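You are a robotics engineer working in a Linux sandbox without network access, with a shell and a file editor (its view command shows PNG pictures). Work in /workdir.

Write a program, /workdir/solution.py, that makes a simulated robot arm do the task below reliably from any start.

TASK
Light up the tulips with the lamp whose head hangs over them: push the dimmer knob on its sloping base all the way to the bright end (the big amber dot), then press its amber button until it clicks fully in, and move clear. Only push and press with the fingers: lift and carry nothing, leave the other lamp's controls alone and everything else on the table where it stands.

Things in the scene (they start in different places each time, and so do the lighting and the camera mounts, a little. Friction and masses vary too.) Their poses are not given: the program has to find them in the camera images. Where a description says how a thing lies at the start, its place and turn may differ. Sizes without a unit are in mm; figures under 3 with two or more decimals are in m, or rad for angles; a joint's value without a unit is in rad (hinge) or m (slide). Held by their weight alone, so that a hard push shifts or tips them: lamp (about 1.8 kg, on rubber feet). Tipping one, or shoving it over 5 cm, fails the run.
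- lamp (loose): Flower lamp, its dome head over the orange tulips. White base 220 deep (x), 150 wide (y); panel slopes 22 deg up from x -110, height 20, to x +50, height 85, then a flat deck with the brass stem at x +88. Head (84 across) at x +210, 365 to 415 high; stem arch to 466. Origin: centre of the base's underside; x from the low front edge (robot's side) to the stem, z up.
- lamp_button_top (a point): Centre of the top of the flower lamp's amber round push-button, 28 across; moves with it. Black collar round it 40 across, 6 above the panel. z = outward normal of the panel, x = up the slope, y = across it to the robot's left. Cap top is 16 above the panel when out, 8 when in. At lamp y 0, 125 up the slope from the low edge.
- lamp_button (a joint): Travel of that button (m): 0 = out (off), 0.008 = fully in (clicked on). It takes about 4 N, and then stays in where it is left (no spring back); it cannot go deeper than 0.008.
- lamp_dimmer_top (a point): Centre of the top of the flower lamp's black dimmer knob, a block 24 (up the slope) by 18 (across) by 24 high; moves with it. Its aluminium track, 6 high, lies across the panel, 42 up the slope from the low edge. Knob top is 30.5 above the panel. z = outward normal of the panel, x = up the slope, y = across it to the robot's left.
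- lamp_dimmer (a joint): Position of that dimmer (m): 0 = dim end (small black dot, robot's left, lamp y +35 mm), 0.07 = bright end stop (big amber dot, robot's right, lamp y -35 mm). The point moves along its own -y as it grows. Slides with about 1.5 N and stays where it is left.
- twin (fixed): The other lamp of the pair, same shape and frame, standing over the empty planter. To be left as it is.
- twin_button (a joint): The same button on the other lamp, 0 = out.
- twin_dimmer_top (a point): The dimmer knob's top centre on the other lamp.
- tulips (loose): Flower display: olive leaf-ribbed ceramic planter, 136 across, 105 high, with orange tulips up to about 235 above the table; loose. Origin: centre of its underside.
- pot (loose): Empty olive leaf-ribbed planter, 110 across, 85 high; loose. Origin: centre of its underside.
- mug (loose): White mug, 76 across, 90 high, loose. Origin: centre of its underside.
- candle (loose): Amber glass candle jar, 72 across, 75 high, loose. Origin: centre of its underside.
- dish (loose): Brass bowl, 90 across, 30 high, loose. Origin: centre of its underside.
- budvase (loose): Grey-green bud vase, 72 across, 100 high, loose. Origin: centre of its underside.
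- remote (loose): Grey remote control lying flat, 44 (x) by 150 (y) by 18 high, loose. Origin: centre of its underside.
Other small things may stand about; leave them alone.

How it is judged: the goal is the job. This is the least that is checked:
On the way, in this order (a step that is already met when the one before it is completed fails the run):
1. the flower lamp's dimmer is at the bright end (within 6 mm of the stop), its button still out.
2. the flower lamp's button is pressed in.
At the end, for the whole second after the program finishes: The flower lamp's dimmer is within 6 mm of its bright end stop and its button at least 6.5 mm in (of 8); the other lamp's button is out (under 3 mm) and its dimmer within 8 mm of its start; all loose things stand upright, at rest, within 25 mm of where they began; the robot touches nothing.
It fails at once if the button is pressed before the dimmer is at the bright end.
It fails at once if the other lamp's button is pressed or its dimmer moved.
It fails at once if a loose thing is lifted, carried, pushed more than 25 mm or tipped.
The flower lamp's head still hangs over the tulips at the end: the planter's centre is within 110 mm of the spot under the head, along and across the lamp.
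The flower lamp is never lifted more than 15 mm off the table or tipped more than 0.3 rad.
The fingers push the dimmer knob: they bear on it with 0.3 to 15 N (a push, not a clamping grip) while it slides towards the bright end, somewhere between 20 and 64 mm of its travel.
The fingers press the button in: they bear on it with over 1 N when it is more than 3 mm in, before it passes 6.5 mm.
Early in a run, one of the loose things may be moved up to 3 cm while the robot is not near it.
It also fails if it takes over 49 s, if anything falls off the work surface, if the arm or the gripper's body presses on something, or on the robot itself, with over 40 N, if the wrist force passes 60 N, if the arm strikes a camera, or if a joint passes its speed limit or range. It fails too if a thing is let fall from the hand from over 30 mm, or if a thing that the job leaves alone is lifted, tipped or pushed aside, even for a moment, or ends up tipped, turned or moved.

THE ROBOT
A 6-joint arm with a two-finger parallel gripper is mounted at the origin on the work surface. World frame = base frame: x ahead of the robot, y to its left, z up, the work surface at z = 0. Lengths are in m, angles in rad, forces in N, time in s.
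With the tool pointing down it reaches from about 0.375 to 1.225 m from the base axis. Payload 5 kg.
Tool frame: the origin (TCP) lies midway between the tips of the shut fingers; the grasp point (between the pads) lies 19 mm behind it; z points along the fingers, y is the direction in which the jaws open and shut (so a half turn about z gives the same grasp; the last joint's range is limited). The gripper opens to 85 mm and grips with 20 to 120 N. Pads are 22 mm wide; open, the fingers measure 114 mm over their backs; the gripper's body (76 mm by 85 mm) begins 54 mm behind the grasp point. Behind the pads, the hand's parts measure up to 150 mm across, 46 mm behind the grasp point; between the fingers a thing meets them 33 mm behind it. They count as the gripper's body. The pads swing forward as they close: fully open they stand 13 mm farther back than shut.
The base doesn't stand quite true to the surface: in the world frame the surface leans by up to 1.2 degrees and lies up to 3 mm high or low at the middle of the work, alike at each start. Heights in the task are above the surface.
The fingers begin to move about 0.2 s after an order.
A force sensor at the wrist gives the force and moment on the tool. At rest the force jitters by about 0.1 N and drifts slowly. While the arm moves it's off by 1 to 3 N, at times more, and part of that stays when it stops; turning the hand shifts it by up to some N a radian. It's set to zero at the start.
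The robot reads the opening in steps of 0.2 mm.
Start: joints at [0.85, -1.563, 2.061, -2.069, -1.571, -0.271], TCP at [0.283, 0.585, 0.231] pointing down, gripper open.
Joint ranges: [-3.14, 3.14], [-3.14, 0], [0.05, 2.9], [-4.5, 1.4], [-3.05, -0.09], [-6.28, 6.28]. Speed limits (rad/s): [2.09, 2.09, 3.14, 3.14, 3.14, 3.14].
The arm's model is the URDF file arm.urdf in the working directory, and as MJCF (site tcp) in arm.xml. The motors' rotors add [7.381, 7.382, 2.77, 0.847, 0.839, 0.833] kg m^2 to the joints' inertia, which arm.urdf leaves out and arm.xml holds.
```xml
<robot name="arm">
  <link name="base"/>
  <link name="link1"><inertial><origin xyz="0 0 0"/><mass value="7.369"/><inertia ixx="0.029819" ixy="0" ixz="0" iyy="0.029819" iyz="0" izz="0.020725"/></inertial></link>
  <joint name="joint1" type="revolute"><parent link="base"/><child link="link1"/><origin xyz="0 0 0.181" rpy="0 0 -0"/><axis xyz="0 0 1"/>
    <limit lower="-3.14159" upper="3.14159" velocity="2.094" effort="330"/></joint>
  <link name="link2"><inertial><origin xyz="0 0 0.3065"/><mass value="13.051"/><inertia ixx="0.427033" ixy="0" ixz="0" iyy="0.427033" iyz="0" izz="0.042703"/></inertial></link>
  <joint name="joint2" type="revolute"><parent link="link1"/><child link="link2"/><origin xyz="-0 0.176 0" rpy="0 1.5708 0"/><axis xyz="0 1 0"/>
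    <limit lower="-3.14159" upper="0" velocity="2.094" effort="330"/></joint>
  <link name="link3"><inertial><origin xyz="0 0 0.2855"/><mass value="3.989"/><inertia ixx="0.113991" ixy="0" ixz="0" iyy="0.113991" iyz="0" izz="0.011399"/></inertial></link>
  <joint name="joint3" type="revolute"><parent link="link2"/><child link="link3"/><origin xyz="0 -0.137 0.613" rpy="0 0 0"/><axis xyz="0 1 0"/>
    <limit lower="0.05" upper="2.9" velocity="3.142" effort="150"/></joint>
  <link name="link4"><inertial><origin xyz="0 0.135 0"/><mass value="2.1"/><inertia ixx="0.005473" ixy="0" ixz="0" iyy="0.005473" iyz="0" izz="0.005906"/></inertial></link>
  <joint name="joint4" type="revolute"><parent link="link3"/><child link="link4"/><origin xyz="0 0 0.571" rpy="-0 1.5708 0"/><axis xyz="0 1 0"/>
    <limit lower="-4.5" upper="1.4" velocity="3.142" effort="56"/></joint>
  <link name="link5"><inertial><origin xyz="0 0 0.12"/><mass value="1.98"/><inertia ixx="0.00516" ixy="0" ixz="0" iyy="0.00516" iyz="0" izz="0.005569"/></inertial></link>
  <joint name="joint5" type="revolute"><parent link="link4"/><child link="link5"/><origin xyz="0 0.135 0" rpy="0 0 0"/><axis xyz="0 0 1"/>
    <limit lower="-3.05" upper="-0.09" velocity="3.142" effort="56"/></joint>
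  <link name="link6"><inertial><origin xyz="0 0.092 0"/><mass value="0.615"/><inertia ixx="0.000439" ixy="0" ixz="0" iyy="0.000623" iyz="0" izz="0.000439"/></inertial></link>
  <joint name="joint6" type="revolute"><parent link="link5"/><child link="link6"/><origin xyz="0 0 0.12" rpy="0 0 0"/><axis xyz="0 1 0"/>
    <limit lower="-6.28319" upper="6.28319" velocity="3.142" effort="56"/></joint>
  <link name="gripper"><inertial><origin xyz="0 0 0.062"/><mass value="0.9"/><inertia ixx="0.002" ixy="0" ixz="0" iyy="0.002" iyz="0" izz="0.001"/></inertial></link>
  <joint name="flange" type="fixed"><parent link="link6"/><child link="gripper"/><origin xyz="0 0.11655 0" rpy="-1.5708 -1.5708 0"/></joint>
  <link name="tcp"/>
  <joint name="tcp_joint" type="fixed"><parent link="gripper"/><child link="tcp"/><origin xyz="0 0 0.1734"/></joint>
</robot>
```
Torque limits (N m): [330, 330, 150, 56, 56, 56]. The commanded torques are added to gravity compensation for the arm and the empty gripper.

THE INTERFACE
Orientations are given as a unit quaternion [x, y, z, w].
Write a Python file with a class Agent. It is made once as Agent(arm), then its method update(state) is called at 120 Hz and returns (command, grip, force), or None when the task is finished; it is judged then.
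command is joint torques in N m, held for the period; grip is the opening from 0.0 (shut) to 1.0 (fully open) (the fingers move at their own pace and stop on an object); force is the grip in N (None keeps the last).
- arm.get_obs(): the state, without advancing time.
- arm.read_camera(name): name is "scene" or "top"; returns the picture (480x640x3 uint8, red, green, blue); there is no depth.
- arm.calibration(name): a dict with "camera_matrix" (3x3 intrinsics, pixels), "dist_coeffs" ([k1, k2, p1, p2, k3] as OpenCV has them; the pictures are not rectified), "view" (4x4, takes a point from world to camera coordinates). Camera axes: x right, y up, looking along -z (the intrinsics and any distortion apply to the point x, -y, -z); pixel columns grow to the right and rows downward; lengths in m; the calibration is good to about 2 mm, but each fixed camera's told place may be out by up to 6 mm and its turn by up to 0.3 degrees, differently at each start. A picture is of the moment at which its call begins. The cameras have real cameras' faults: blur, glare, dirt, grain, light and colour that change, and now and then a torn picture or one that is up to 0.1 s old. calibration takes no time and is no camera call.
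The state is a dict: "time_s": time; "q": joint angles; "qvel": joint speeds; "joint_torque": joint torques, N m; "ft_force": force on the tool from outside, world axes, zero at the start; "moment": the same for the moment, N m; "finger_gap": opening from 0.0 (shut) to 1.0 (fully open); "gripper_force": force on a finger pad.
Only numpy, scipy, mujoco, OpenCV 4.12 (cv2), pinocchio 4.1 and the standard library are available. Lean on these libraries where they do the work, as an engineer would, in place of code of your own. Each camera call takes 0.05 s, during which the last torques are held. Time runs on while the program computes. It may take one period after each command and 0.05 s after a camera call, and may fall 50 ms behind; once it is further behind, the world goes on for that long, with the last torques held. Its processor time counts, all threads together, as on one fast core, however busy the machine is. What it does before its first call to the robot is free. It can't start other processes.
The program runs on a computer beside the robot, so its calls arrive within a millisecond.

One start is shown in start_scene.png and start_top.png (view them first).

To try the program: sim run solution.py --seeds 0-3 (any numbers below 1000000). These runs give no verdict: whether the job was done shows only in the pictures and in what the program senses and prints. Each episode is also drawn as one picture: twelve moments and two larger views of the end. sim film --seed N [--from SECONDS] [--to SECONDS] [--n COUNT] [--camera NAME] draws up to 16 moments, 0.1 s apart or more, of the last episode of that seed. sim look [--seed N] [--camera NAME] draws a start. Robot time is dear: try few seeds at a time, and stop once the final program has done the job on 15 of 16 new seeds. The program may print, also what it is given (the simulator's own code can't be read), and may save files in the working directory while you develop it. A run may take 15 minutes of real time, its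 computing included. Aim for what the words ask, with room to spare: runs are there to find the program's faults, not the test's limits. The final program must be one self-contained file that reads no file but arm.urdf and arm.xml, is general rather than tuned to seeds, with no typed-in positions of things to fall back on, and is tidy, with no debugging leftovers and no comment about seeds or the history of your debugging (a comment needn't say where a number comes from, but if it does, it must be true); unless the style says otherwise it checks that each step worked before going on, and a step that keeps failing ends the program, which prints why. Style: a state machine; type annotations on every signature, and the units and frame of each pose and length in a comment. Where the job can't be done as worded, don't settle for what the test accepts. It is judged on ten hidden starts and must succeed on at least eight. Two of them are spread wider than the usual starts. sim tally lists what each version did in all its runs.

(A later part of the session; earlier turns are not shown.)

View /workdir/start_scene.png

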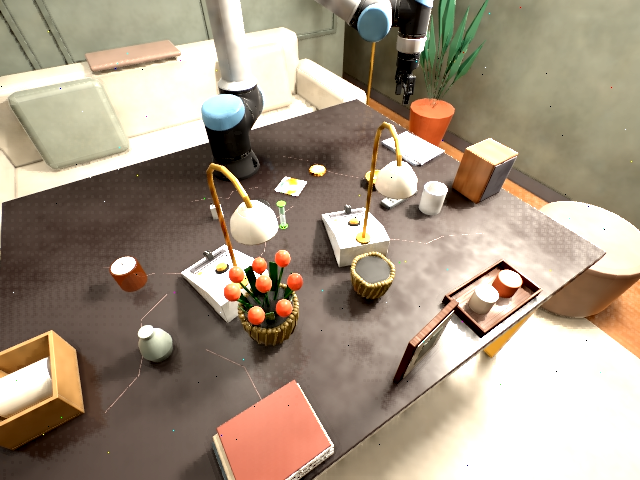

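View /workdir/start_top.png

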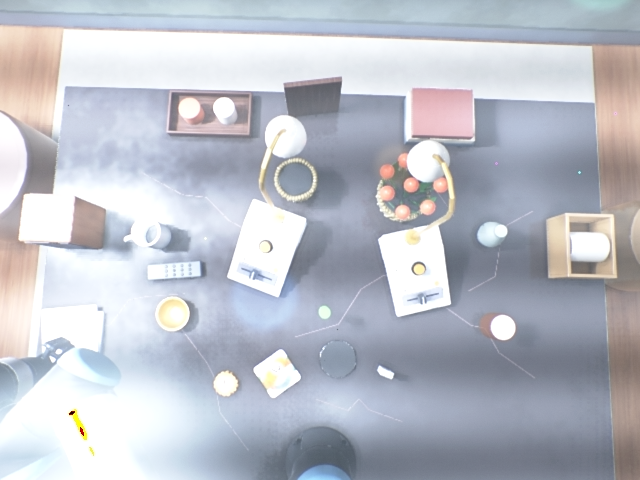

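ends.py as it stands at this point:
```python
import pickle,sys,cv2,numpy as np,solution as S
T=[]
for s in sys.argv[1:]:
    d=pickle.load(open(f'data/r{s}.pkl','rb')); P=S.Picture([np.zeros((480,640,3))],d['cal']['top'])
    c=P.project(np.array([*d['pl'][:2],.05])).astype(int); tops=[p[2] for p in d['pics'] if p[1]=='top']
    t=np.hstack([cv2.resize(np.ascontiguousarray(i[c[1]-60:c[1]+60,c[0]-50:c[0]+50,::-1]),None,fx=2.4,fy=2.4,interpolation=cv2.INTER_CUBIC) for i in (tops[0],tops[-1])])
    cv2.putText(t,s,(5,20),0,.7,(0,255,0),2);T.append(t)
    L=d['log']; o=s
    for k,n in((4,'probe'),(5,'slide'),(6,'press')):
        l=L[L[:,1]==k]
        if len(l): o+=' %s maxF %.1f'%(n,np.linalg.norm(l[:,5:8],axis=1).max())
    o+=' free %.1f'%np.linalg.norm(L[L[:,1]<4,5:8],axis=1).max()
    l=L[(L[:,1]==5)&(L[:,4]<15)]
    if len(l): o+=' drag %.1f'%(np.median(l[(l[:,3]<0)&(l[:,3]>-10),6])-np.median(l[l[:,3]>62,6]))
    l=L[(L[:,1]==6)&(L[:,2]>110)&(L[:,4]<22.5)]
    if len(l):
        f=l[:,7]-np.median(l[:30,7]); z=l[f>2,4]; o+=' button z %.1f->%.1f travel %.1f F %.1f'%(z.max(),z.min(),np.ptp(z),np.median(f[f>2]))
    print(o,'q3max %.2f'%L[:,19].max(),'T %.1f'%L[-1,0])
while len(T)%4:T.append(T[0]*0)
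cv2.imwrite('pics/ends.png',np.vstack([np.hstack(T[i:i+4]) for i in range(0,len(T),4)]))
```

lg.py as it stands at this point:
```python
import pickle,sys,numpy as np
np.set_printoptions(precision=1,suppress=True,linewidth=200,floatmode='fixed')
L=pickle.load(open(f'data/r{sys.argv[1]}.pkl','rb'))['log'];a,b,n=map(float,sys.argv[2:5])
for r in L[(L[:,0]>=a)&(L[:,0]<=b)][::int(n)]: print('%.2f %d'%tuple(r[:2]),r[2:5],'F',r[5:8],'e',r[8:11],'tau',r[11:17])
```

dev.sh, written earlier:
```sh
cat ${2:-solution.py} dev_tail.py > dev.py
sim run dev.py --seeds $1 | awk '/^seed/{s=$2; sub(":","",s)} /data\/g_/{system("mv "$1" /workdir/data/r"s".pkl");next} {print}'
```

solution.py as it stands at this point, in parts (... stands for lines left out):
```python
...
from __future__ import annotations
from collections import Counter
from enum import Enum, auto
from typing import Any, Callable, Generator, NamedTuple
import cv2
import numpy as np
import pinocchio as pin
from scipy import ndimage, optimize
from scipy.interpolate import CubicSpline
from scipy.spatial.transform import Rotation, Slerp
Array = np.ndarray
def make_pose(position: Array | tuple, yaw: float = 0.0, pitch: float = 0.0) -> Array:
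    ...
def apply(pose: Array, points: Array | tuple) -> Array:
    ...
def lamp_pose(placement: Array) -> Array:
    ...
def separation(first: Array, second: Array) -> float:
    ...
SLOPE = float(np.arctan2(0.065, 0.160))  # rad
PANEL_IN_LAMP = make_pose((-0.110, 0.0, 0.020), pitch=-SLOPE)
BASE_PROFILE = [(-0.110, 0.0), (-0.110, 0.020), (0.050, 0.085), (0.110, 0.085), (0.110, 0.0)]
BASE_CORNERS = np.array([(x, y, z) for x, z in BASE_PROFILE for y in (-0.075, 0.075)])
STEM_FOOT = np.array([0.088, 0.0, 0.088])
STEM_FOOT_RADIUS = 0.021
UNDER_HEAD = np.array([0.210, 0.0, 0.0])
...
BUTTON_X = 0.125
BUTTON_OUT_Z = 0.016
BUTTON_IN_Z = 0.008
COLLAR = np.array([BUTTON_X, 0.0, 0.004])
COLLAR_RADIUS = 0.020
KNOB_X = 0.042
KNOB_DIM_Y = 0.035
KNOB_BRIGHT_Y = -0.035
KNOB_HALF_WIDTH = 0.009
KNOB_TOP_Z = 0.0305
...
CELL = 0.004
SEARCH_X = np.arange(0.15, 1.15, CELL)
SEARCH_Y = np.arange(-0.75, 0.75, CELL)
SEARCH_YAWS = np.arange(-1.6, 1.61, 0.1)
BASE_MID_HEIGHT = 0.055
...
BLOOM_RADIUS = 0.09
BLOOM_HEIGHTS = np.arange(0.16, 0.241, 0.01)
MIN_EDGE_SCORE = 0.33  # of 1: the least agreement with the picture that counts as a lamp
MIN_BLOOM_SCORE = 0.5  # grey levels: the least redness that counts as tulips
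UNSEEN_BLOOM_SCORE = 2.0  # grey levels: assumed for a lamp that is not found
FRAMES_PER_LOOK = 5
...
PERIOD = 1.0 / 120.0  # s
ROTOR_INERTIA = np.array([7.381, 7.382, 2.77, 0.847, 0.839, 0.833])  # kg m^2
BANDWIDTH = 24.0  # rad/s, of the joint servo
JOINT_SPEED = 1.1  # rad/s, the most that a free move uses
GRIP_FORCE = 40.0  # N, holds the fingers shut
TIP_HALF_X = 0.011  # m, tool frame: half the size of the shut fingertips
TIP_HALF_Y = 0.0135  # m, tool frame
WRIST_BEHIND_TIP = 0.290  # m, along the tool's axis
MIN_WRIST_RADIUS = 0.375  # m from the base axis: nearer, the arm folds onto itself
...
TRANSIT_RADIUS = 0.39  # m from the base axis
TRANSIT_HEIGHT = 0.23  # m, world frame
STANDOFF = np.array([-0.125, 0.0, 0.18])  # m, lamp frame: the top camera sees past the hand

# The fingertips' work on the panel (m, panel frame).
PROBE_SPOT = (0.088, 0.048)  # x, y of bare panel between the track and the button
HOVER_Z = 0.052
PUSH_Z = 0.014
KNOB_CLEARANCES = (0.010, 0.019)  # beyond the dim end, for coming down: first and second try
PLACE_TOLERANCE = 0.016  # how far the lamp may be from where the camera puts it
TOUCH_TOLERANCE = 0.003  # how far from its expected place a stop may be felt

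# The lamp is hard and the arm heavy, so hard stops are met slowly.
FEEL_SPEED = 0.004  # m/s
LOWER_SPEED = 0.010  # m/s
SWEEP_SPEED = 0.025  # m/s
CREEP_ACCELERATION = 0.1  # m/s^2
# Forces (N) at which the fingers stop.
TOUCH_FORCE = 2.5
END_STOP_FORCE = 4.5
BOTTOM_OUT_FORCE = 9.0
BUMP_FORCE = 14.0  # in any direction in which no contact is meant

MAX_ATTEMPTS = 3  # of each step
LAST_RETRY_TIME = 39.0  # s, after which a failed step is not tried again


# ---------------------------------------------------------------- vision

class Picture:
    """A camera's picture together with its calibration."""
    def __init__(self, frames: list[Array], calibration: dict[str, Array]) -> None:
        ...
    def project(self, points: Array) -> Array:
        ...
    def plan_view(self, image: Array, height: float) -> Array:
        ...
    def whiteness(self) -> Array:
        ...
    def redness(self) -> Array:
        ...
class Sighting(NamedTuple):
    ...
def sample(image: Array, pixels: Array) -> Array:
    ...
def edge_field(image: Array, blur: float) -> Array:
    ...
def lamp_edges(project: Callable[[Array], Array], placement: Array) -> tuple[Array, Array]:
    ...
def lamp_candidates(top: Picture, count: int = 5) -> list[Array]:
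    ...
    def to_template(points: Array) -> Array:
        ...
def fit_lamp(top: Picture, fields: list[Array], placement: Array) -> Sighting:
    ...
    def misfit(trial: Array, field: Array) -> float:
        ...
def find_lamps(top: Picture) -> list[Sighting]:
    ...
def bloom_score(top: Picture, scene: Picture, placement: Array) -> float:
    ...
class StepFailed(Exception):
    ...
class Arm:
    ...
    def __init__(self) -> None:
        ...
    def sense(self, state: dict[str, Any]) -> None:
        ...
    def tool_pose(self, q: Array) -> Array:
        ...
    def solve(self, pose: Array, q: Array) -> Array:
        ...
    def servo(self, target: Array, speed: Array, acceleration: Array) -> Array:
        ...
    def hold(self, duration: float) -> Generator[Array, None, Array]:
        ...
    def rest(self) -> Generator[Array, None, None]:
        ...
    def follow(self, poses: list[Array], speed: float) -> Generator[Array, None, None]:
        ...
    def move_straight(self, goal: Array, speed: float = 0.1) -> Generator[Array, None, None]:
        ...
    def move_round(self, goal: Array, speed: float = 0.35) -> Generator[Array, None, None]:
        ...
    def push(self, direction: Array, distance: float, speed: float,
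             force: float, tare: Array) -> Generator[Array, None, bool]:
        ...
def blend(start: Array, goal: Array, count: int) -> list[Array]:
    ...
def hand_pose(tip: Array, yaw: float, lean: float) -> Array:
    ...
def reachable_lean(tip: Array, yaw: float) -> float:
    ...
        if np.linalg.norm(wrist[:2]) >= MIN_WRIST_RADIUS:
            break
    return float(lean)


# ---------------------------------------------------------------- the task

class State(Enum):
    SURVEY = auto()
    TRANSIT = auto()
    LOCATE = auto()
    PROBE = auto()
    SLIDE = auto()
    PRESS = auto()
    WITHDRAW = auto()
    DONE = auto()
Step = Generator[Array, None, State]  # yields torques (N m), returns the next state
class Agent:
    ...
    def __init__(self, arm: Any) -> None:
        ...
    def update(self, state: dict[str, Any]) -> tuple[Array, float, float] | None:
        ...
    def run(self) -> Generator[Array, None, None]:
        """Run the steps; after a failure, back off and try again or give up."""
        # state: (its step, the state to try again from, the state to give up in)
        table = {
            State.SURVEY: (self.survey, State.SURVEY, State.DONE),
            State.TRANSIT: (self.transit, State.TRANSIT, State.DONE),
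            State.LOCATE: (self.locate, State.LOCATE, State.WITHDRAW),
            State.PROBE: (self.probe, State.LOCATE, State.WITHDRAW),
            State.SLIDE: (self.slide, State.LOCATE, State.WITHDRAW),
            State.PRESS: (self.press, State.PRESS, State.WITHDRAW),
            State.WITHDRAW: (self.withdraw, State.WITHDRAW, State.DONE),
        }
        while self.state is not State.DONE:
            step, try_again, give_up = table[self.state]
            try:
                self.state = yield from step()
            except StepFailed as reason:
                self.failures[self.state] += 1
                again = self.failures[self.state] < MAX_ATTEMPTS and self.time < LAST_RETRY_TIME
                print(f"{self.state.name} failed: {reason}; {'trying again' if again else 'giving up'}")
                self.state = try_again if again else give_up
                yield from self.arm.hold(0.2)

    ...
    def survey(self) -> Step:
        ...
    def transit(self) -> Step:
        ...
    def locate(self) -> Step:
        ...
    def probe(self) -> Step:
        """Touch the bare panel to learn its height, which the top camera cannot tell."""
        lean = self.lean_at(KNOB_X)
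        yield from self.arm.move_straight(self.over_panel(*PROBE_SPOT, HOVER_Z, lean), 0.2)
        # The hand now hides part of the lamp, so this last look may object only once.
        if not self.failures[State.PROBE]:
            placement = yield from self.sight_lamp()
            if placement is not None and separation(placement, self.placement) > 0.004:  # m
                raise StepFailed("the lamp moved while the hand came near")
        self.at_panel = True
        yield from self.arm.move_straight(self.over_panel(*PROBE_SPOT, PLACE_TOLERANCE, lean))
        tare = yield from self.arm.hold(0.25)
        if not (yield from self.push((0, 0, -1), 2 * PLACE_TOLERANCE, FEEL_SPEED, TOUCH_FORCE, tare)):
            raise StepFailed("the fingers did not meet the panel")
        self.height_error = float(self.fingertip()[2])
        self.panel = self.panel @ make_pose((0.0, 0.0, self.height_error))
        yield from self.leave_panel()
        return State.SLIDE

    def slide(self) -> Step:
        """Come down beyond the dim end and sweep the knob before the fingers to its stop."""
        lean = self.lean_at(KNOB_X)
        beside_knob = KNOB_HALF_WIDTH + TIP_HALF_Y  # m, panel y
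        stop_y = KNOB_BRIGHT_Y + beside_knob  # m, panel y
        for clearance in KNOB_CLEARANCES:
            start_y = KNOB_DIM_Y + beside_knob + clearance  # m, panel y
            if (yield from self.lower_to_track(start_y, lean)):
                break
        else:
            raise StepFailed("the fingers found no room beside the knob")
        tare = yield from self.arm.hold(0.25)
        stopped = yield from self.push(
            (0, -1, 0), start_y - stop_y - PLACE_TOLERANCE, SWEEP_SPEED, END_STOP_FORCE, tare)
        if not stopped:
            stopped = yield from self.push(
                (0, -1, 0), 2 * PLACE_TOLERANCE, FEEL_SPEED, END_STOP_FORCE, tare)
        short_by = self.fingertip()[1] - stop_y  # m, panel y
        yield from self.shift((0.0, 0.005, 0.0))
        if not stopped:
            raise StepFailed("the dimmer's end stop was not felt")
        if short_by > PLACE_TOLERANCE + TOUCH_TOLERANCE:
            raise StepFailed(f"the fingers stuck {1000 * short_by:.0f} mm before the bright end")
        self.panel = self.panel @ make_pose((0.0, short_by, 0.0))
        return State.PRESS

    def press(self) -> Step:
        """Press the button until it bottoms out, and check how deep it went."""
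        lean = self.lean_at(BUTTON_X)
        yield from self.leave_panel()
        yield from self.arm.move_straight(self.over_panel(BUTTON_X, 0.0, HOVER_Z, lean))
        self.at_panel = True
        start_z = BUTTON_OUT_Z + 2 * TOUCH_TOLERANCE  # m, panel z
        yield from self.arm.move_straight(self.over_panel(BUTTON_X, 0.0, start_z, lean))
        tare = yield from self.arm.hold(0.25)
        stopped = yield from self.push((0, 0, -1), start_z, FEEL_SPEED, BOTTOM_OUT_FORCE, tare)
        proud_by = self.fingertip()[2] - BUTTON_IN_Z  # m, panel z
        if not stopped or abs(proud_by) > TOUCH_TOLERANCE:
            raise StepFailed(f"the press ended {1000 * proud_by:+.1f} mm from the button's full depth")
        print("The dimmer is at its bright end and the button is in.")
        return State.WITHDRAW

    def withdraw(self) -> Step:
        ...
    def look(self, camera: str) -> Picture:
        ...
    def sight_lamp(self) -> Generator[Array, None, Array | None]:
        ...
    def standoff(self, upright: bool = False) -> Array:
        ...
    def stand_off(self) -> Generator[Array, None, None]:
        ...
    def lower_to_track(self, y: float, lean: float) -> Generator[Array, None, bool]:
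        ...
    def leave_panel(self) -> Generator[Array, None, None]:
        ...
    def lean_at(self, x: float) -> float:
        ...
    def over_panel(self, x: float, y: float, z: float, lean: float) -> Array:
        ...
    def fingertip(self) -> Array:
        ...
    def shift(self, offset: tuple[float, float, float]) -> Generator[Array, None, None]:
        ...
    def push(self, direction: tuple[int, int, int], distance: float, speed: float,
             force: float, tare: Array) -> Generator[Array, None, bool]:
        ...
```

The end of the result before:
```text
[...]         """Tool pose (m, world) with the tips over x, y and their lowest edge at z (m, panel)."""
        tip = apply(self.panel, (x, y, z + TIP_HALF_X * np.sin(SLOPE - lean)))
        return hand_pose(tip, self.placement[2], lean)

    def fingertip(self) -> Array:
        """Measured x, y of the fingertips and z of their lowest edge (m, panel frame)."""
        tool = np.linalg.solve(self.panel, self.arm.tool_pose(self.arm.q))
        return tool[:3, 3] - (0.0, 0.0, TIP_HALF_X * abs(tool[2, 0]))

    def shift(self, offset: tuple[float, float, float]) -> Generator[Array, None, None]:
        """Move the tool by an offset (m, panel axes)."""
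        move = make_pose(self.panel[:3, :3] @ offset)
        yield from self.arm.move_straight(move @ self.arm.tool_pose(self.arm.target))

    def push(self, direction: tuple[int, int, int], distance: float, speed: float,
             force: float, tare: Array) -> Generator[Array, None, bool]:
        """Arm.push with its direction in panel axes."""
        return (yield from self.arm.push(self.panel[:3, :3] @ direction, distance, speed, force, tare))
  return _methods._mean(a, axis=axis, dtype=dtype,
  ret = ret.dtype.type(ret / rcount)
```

```bash
cd /workdir; python - <<'E'
s=open('solution.py').read()
def rep(a,b):
    global s
    assert s.count(a)==1,a
    s=s.replace(a,b)
rep("KNOB_CLEARANCES = (0.010, 0.019)  # beyond the dim end, for coming down: first and second try","KNOB_CLEARANCE = 0.010  # from the knob at its dim end to the fingers as they come down")
a=s.index("        for clearance in");b=s.index("        tare = yield from self.arm.hold(0.25)\n        stopped = yield from self.push(\n            (0, -1")
s=s[:a]+'''        start_y = KNOB_DIM_Y + beside_knob + KNOB_CLEARANCE  # m, panel y
        if not (yield from self.lower_to_track(start_y, lean)):
            # The fingers met the knob's top, so the lamp stands farther left than it looks.
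            self.panel = self.panel @ make_pose((0.0, KNOB_CLEARANCE, 0.0))
            if not (yield from self.lower_to_track(start_y, lean)):
                raise StepFailed("the fingers found no room beside the knob")
'''+s[b:]
rep("LAST_RETRY_TIME = 39.0","LAST_RETRY_TIME = 38.0")
rep('''(0.0, short_by, 0.0))
''','''(0.0, short_by, 0.0))
        print(f"Dimmer at its bright end: stop felt {1000 * short_by:+.1f} mm from where expected.")
''')
rep('''print("The dimmer is at its bright end and the button is in.")''','''print(f"Button in: it bottomed out {1000 * proud_by:+.1f} mm from where expected.")''')
rep("after a failure, back off and try again","after a failure, stop, then try again")
rep("class State(Enum):\n",'class State(Enum):\n    """The steps of the job, in their order."""\n')
open('solution.py','w').write(s)
E
cat solution.py > exp.py; cat >> exp.py <<'E'

_s=Agent.sight_lamp
def _sl(self):
    p=yield from _s(self)
    return p+np.array([-.008,-.019,0])
Agent.sight_lamp=_sl
E
bash dev.sh 30 exp.py; python ends.py 30 2>/dev/null; python lg.py 30 14 21 30 | cut -d e -f1
```

```text
seed 30: ran (35.62 s, 1.52 s of it while the program computed)
  peaks (forces smoothed over 0.04 s; joint_speed as a share of its limit): {'wrist_N': 11.17, 'joint_speed': 0.46}
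  printed:
    0.0 SURVEY [0. 0. 0.] corr [ 94.4   0.  -59.9] tip [282.3 584.9 230.5] lean 0.00
    0.9 TRANSIT [ 0.41    0.225  -0.0625] corr [-271.7 -250.2   88.8] tip [282.3 585.1 230.6] lean 0.00
    3.2 LOCATE [ 0.41    0.225  -0.0625] corr [-271.7 -250.2   88.8] tip [302.2 246.6 230. ] lean 0.00
    4.6 PROBE [ 0.402   0.2059 -0.0636] corr [0. 0. 0.] tip [ 52.3  19.6 147.1] lean 0.00
    13.3 SLIDE [ 0.402   0.2059 -0.0636] corr [-0.  -0.  -4.3] tip [87.9 48.  51.9] lean 0.00
    Dimmer at its bright end: stop felt +10.7 mm from where expected.
    24.8 PRESS [ 0.402   0.2059 -0.0636] corr [-0.  20.7 -4.3] tip [41.8 -8.1 13.9] lean 0.07
    Button in: it bottomed out +0.2 mm from where expected.
    31.2 WITHDRAW [ 0.402   0.2059 -0.0636] corr [-0.  20.7 -4.3] tip [125.   -0.    8.2] lean 0.07
    33.4 DONE [ 0.402   0.2059 -0.0636] corr [-0.  20.7 -4.3] tip [ 46.3 -20.8 154.1] lean 0.07
    end shift [0.008 0.019 0.002] 0.683610433703646
seed 30 drawn, picture: /workdir/pics/film_73_30.png
1 run
30 probe maxF 3.6 slide maxF 5.3 press maxF 12.5 free 4.7 drag 1.6 button z 16.3->8.1 travel 8.2 F 4.0 q3max 2.68 T 33.4
14.00 5 [43.6 66.8 52.0] F [-0.6  0.8 -0.2] 
14.25 5 [42.0 67.5 50.6] F [0.5 0.1 0.4] 
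14.50 5 [42.0 67.5 35.6] F [ 0.2  0.9 -0.7] 
14.75 5 [42.0 67.5 33.5] F [ 0.4  0.5 -0.0] 
15.00 5 [42.0 67.5 32.8] F [ 0.8  0.4 -0.3] 
15.25 5 [42.0 67.5 30.2] F [ 0.5 -0.2  0.0] 
15.50 5 [42.0 67.5 27.7] F [-0.6  0.4 -0.3] 
15.75 5 [42.1 67.5 25.2] F [-0.0  0.7 -0.1] 
16.00 5 [42.0 67.5 24.4] F [-0.0  0.2  2.4] 
16.25 5 [42.0 67.5 30.6] F [-0.2  0.5 -0.8] 
16.50 5 [42.0 67.5 49.9] F [-0.7  0.2  0.4] 
16.75 5 [42.0 59.0 51.9] F [-0.1 -0.4 -0.1] 
17.00 5 [41.9 67.4 52.0] F [ 0.1  0.7 -0.2] 
17.25 5 [42.0 67.5 45.1] F [-0.3 -0.5 -0.3] 
17.50 5 [42.0 67.5 33.5] F [ 0.1  0.3 -0.7] 
17.75 5 [42.0 67.5 33.5] F [0.1 0.4 0.0] 
18.00 5 [42.0 67.5 31.7] F [ 0.4  0.2 -0.1] 
18.25 5 [42.0 67.5 29.2] F [ 0.5 -0.2 -0.5] 
18.50 5 [42.0 67.5 26.7] F [-0.1  0.4  0.1] 
18.75 5 [42.0 67.5 24.2] F [-0.1  0.5  0.1] 
19.00 5 [42.0 67.5 21.7] F [ 0.4 -0.2 -0.3] 
19.25 5 [42.0 67.5 19.2] F [-0.0 -0.1 -0.4] 
19.50 5 [42.0 67.5 16.7] F [ 0.5  0.5 -0.1] 
19.75 5 [42.0 67.5 14.2] F [ 0.3  0.6 -0.6] 
20.00 5 [42.0 67.5 14.1] F [ 0.0  0.0 -0.1] 
20.25 5 [42.0 65.7 14.0] F [-0.2  0.5  0.5] 
20.50 5 [42.0 59.6 14.0] F [ 0.3  1.6 -0.2] 
20.75 5 [42.0 53.3 14.0] F [ 0.7  1.5 -0.1] 
21.00 5 [42.1 47.0 14.0] F [1.1 2.1 0.3]
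```

```bash
cd /workdir; md5sum solution.py; sim run solution.py --seeds 7100-7107
cat > fm.py <<'E'
import cv2,glob,sys,numpy as np
A=[];B=[]
for s in range(int(sys.argv[1]),int(sys.argv[1])+8):
    im=cv2.imread(sorted(glob.glob(f'pics/film_*_{s}.png'))[-1])
    a=cv2.resize(im[735:1055,90:510],None,fx=1.18,fy=1.18,interpolation=cv2.INTER_CUBIC);cv2.putText(a,str(s),(5,20),0,.7,(0,255,0),2);A.append(a)
    g=cv2.cvtColor(im,cv2.COLOR_BGR2GRAY);f,l=g[:225,:300],g[450:675,900:]
    B.append(cv2.resize(np.dstack([l,l,f])[40:205,25:245],a.shape[1::-1],interpolation=cv2.INTER_CUBIC))
cv2.imwrite('pics/fm.png',np.vstack([np.hstack(x) for x in(A[:4],B[:4],A[4:],B[4:])]))
E
python fm.py 7100
```

View /workdir/pics/fm.png

```text
3172c0ad1a61de23e5101fdf6fe510ec  solution.py
seed 7100: ran (34.81 s, 1.15 s of it while the program computed)
  peaks (forces smoothed over 0.04 s; joint_speed as a share of its limit): {'wrist_N': 10.53, 'joint_speed': 0.53}
  printed:
    Dimmer at its bright end: stop felt -2.9 mm from where expected.
    Button in: it bottomed out -0.1 mm from where expected.
seed 7101: ran (33.11 s, 1.17 s of it while the program computed)
  peaks (forces smoothed over 0.04 s; joint_speed as a share of its limit): {'wrist_N': 10.82, 'joint_speed': 0.53}
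  printed:
    Dimmer at its bright end: stop felt +8.0 mm from where expected.
    Button in: it bottomed out -0.1 mm from where expected.
seed 7102: ran (34.24 s, 1.08 s of it while the program computed)
  peaks (forces smoothed over 0.04 s; joint_speed as a share of its limit): {'wrist_N': 9.9, 'joint_speed': 0.53}
  printed:
    Dimmer at its bright end: stop felt -1.9 mm from where expected.
    Button in: it bottomed out +0.7 mm from where expected.
seed 7103: ran (37.01 s, 1.14 s of it while the program computed)
  peaks (forces smoothed over 0.04 s; joint_speed as a share of its limit): {'wrist_N': 10.84, 'joint_speed': 0.52}
  printed:
    Dimmer at its bright end: stop felt -7.0 mm from where expected.
    Button in: it bottomed out -0.5 mm from where expected.
seed 7104: ran (36.64 s, 1.21 s of it while the program computed)
  peaks (forces smoothed over 0.04 s; joint_speed as a share of its limit): {'wrist_N': 13.29, 'joint_speed': 0.53}
  printed:
    Dimmer at its bright end: stop felt -3.7 mm from where expected.
    Button in: it bottomed out -0.8 mm from where expected.
seed 7105: ran (34.93 s, 1.18 s of it while the program computed)
  peaks (forces smoothed over 0.04 s; joint_speed as a share of its limit): {'wrist_N': 12.2, 'joint_speed': 0.53}
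  printed:
    Dimmer at its bright end: stop felt -2.3 mm from where expected.
    Button in: it bottomed out -0.8 mm from where expected.
seed 7106: ran (35.5 s, 1.18 s of it while the program computed)
  peaks (forces smoothed over 0.04 s; joint_speed as a share of its limit): {'wrist_N': 10.11, 'joint_speed': 0.52}
  printed:
    Dimmer at its bright end: stop felt -2.4 mm from where expected.
    Button in: it bottomed out -0.7 mm from where expected.
seed 7107: ran (32.55 s, 1.31 s of it while the program computed)
  peaks (forces smoothed over 0.04 s; joint_speed as a share of its limit): {'wrist_N': 10.44, 'joint_speed': 0.53}
  printed:
    Dimmer at its bright end: stop felt +4.6 mm from where expected.
    Button in: it bottomed out -0.5 mm from where expected.
seed 7100 drawn, picture: /workdir/pics/film_81_7100.png
seed 7101 drawn, picture: /workdir/pics/film_81_7101.png
seed 7102 drawn, picture: /workdir/pics/film_81_7102.png
seed 7103 drawn, picture: /workdir/pics/film_81_7103.png
seed 7104 drawn, picture: /workdir/pics/film_81_7104.png
seed 7105 drawn, picture: /workdir/pics/film_81_7105.png
seed 7106 drawn, picture: /workdir/pics/film_81_7106.png
seed 7107 drawn, picture: /workdir/pics/film_81_7107.png
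8 run
```

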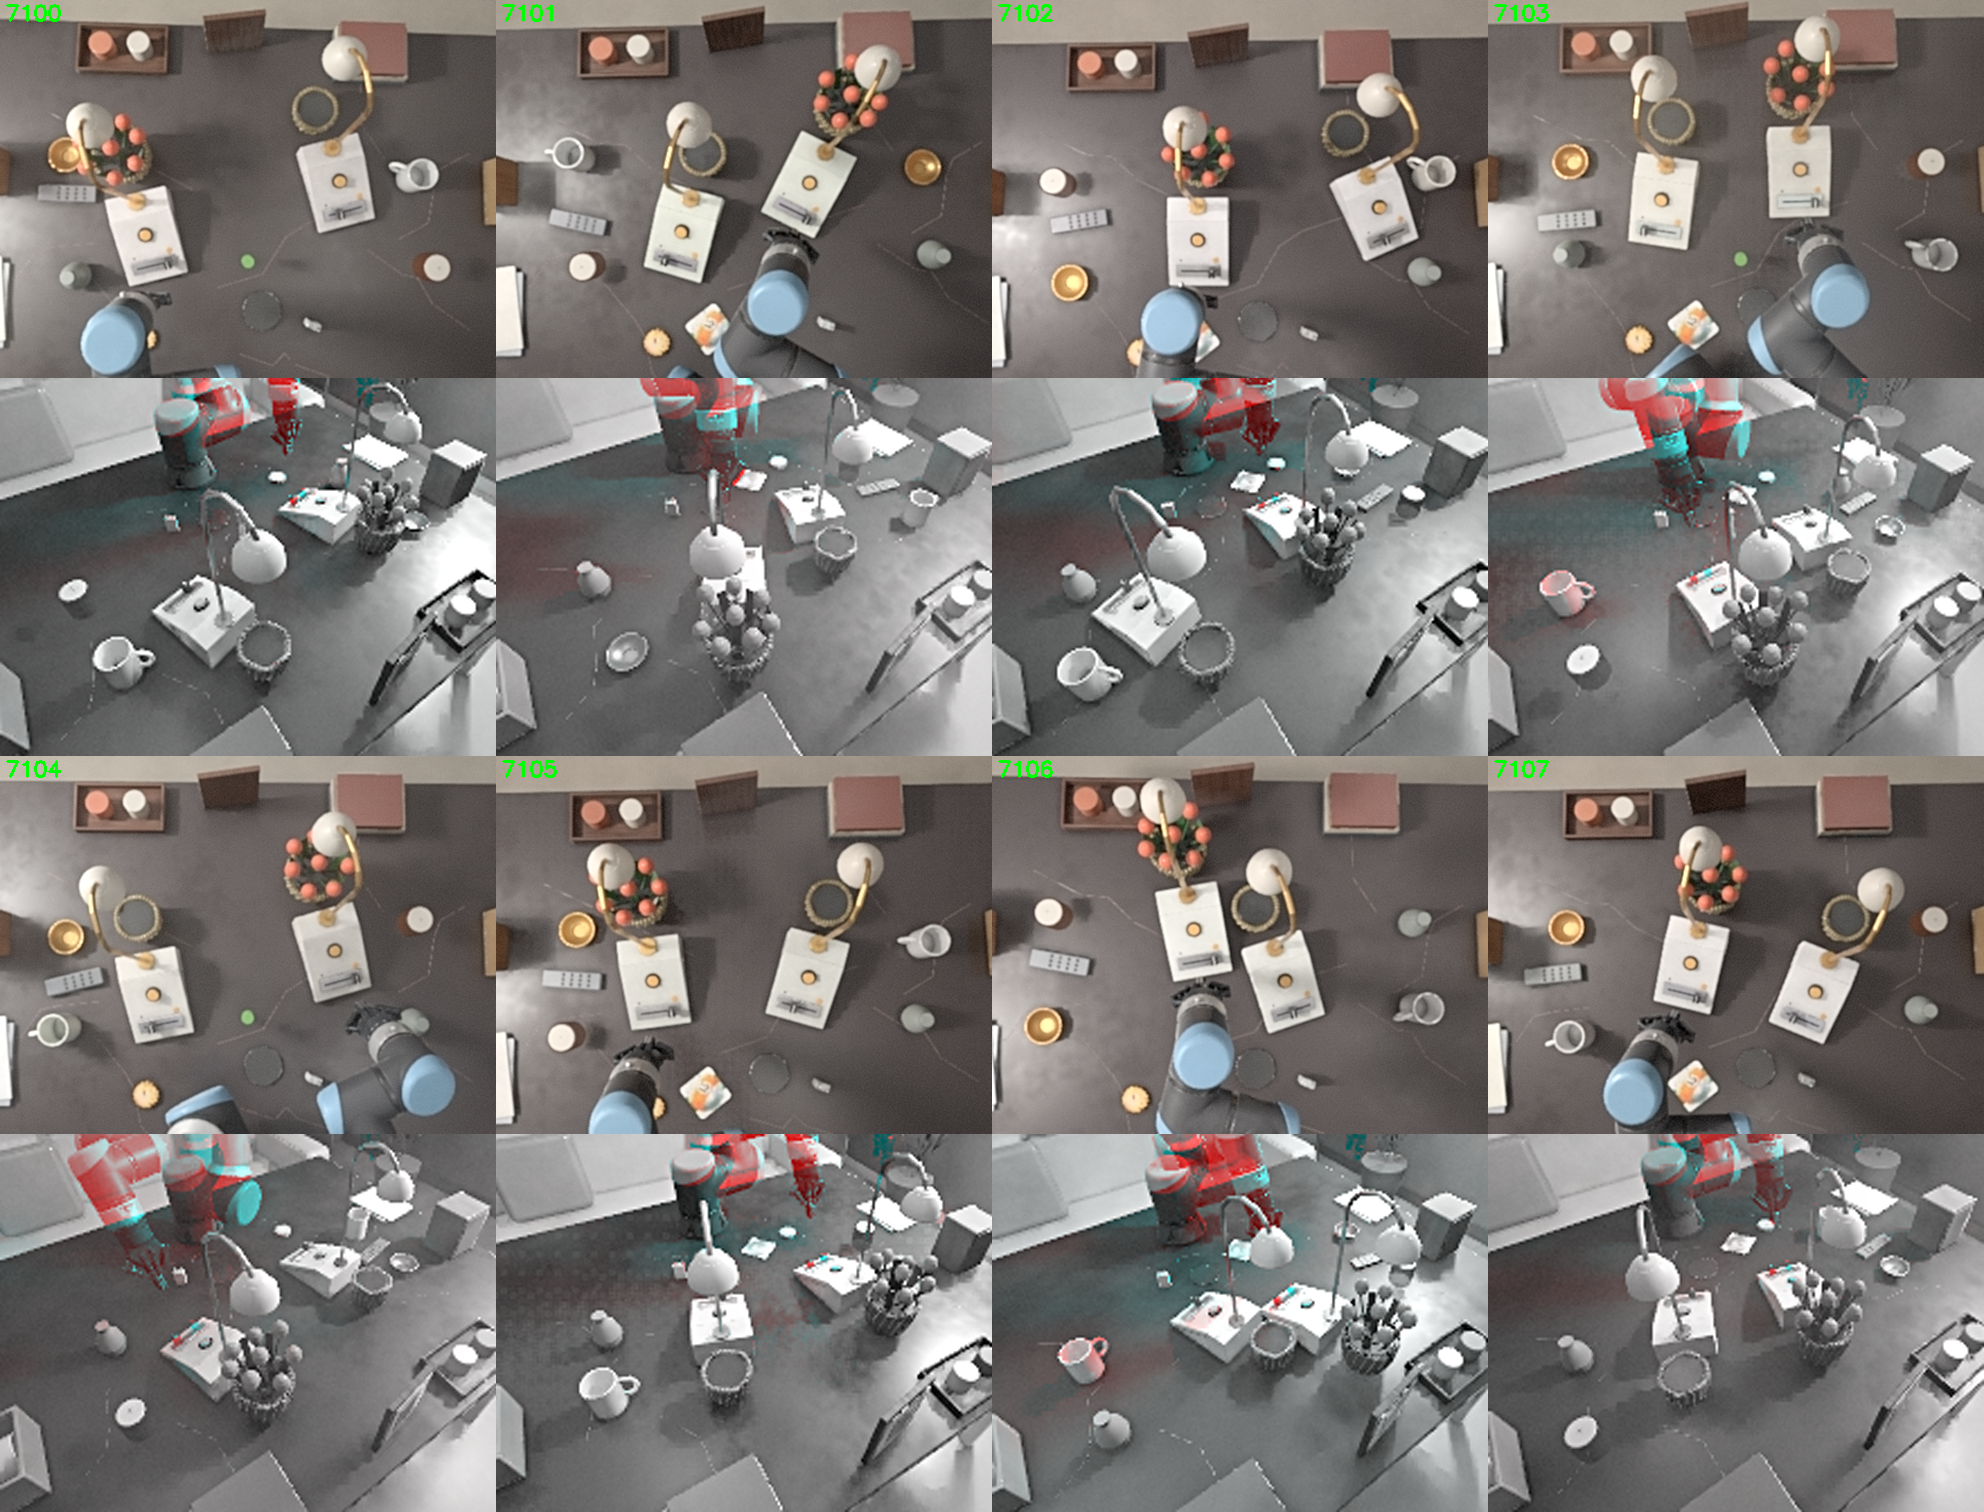

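```bash
cd /workdir; sim run solution.py --seeds 7108-7115 | grep -v -e drawn -e printed; python fm.py 7108; md5sum solution.py; sim tally solution.py
```

View /workdir/pics/fm.png

```text
seed 7108: ran (35.21 s, 1.25 s of it while the program computed)
  peaks (forces smoothed over 0.04 s; joint_speed as a share of its limit): {'wrist_N': 10.86, 'joint_speed': 0.53}
    Dimmer at its bright end: stop felt -2.3 mm from where expected.
    Button in: it bottomed out -0.6 mm from where expected.
seed 7109: ran (33.97 s, 1.25 s of it while the program computed)
  peaks (forces smoothed over 0.04 s; joint_speed as a share of its limit): {'wrist_N': 9.59, 'joint_speed': 0.46}
    Dimmer at its bright end: stop felt +2.9 mm from where expected.
    Button in: it bottomed out -0.3 mm from where expected.
seed 7110: ran (34.83 s, 1.22 s of it while the program computed)
  peaks (forces smoothed over 0.04 s; joint_speed as a share of its limit): {'wrist_N': 13.26, 'joint_speed': 0.53}
    Dimmer at its bright end: stop felt -1.4 mm from where expected.
    Button in: it bottomed out -0.5 mm from where expected.
seed 7111: ran (34.97 s, 1.31 s of it while the program computed)
  peaks (forces smoothed over 0.04 s; joint_speed as a share of its limit): {'wrist_N': 13.48, 'joint_speed': 0.46}
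    Dimmer at its bright end: stop felt -0.3 mm from where expected.
    Button in: it bottomed out -0.3 mm from where expected.
seed 7112: ran (34.24 s, 1.26 s of it while the program computed)
  peaks (forces smoothed over 0.04 s; joint_speed as a share of its limit): {'wrist_N': 9.64, 'joint_speed': 0.53}
    Dimmer at its bright end: stop felt +0.3 mm from where expected.
    Button in: it bottomed out -0.5 mm from where expected.
seed 7113: ran (35.28 s, 1.18 s of it while the program computed)
  peaks (forces smoothed over 0.04 s; joint_speed as a share of its limit): {'wrist_N': 13.92, 'joint_speed': 0.49}
    Dimmer at its bright end: stop felt -7.2 mm from where expected.
    Button in: it bottomed out +0.6 mm from where expected.
seed 7114: ran (34.41 s, 1.28 s of it while the program computed)
  peaks (forces smoothed over 0.04 s; joint_speed as a share of its limit): {'wrist_N': 10.26, 'joint_speed': 0.52}
    Dimmer at its bright end: stop felt -0.3 mm from where expected.
    Button in: it bottomed out -0.9 mm from where expected.
seed 7115: ran (36.34 s, 1.24 s of it while the program computed)
  peaks (forces smoothed over 0.04 s; joint_speed as a share of its limit): {'wrist_N': 10.27, 'joint_speed': 0.53}
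    Dimmer at its bright end: stop felt -4.9 mm from where expected.
    Button in: it bottomed out -0.5 mm from where expected.
8 run
3172c0ad1a61de23e5101fdf6fe510ec  solution.py
version 1, grab.py: 2 runs, on seeds 0-1; peak wrist force 0 N, highest fall 0 mm, largest shift of a thing to be left alone 0 mm
version 2, grab.py: 58 runs, on seeds 2-59; peak wrist force 0 N, highest fall 0 mm, largest shift of a thing to be left alone 0 mm
version 3, dev.py: 1 runs, on seeds 1; peak wrist force 7 N, highest fall 0 mm, largest shift of a thing to be left alone 0 mm
version 4, dev.py: 1 runs, on seeds 1; peak wrist force 20 N, highest fall 0 mm, largest shift of a thing to be left alone 0 mm
version 5, dev.py: 4 runs, on seeds 1,11,18,22; peak wrist force 12 N, highest fall 0 mm, largest shift of a thing to be left alone 0 mm
version 6, dev.py: 4 runs, on seeds 25,30,34,37; peak wrist force 11 N, highest fall 0 mm, largest shift of a thing to be left alone 0 mm
version 7, dev.py: 1 runs, on seeds 37; peak wrist force 5 N, highest fall 0 mm, largest shift of a thing to be left alone 0 mm
version 8, dev.py: 1 runs, on seeds 30; peak wrist force 10 N, highest fall 0 mm, largest shift of a thing to be left alone 0 mm
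version 9, dev.py: 1 runs, on seeds 30; peak wrist force 11 N, highest fall 0 mm, largest shift of a thing to be left alone 0 mm
version 10, solution.py as it stands: 16 runs, on seeds 7100-7115; peak wrist force 14 N, highest fall 0 mm, largest shift of a thing to be left alone 0 mm
```

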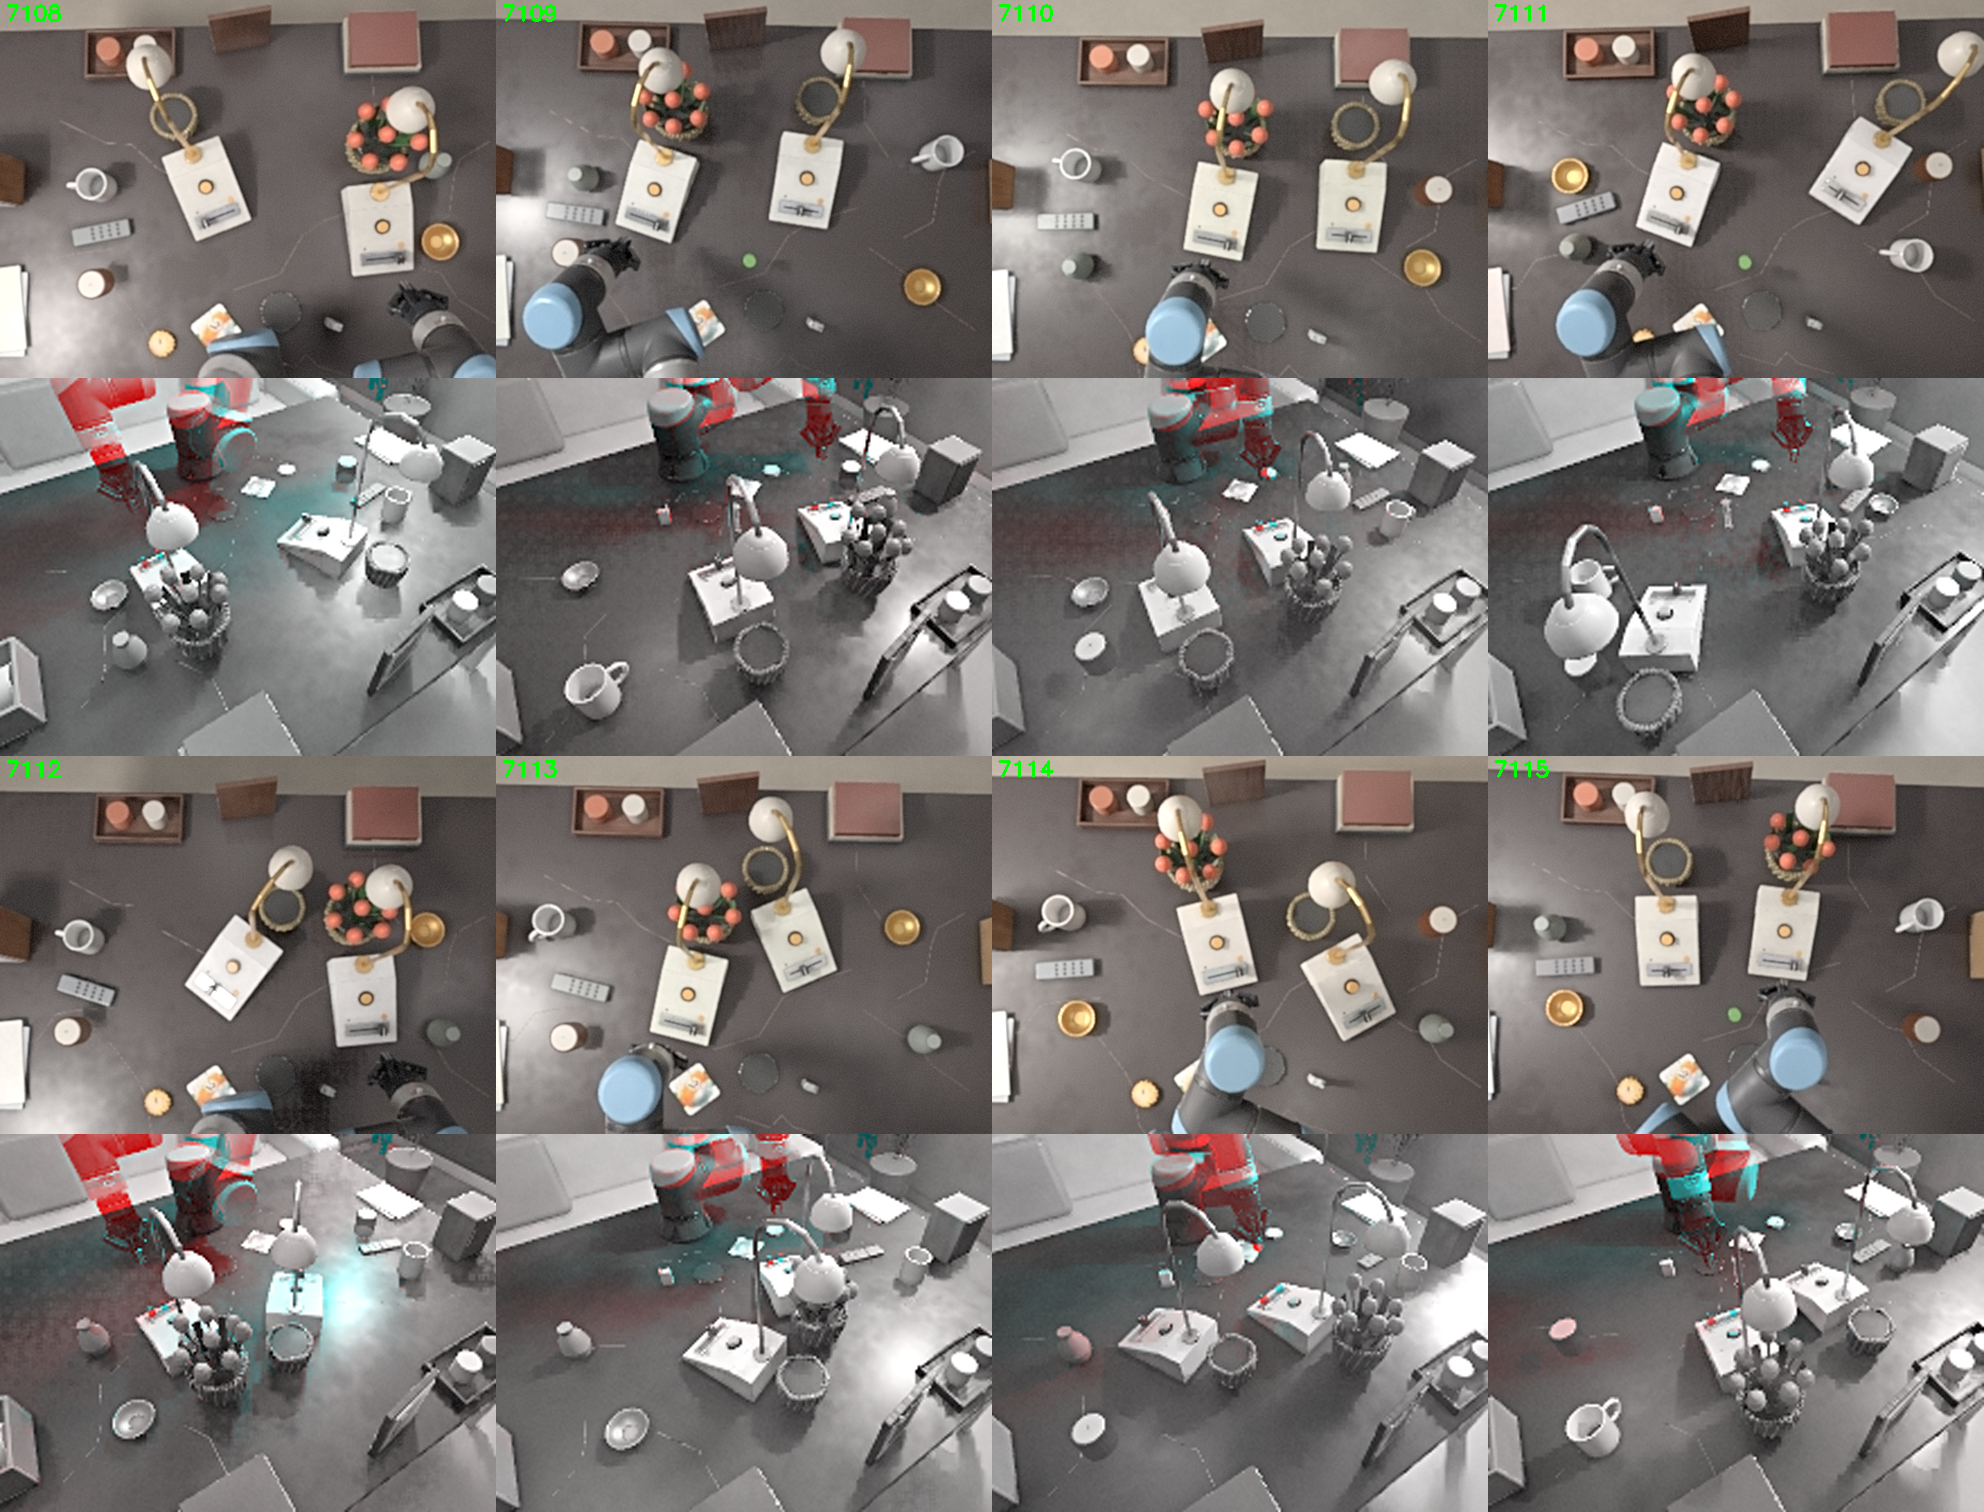

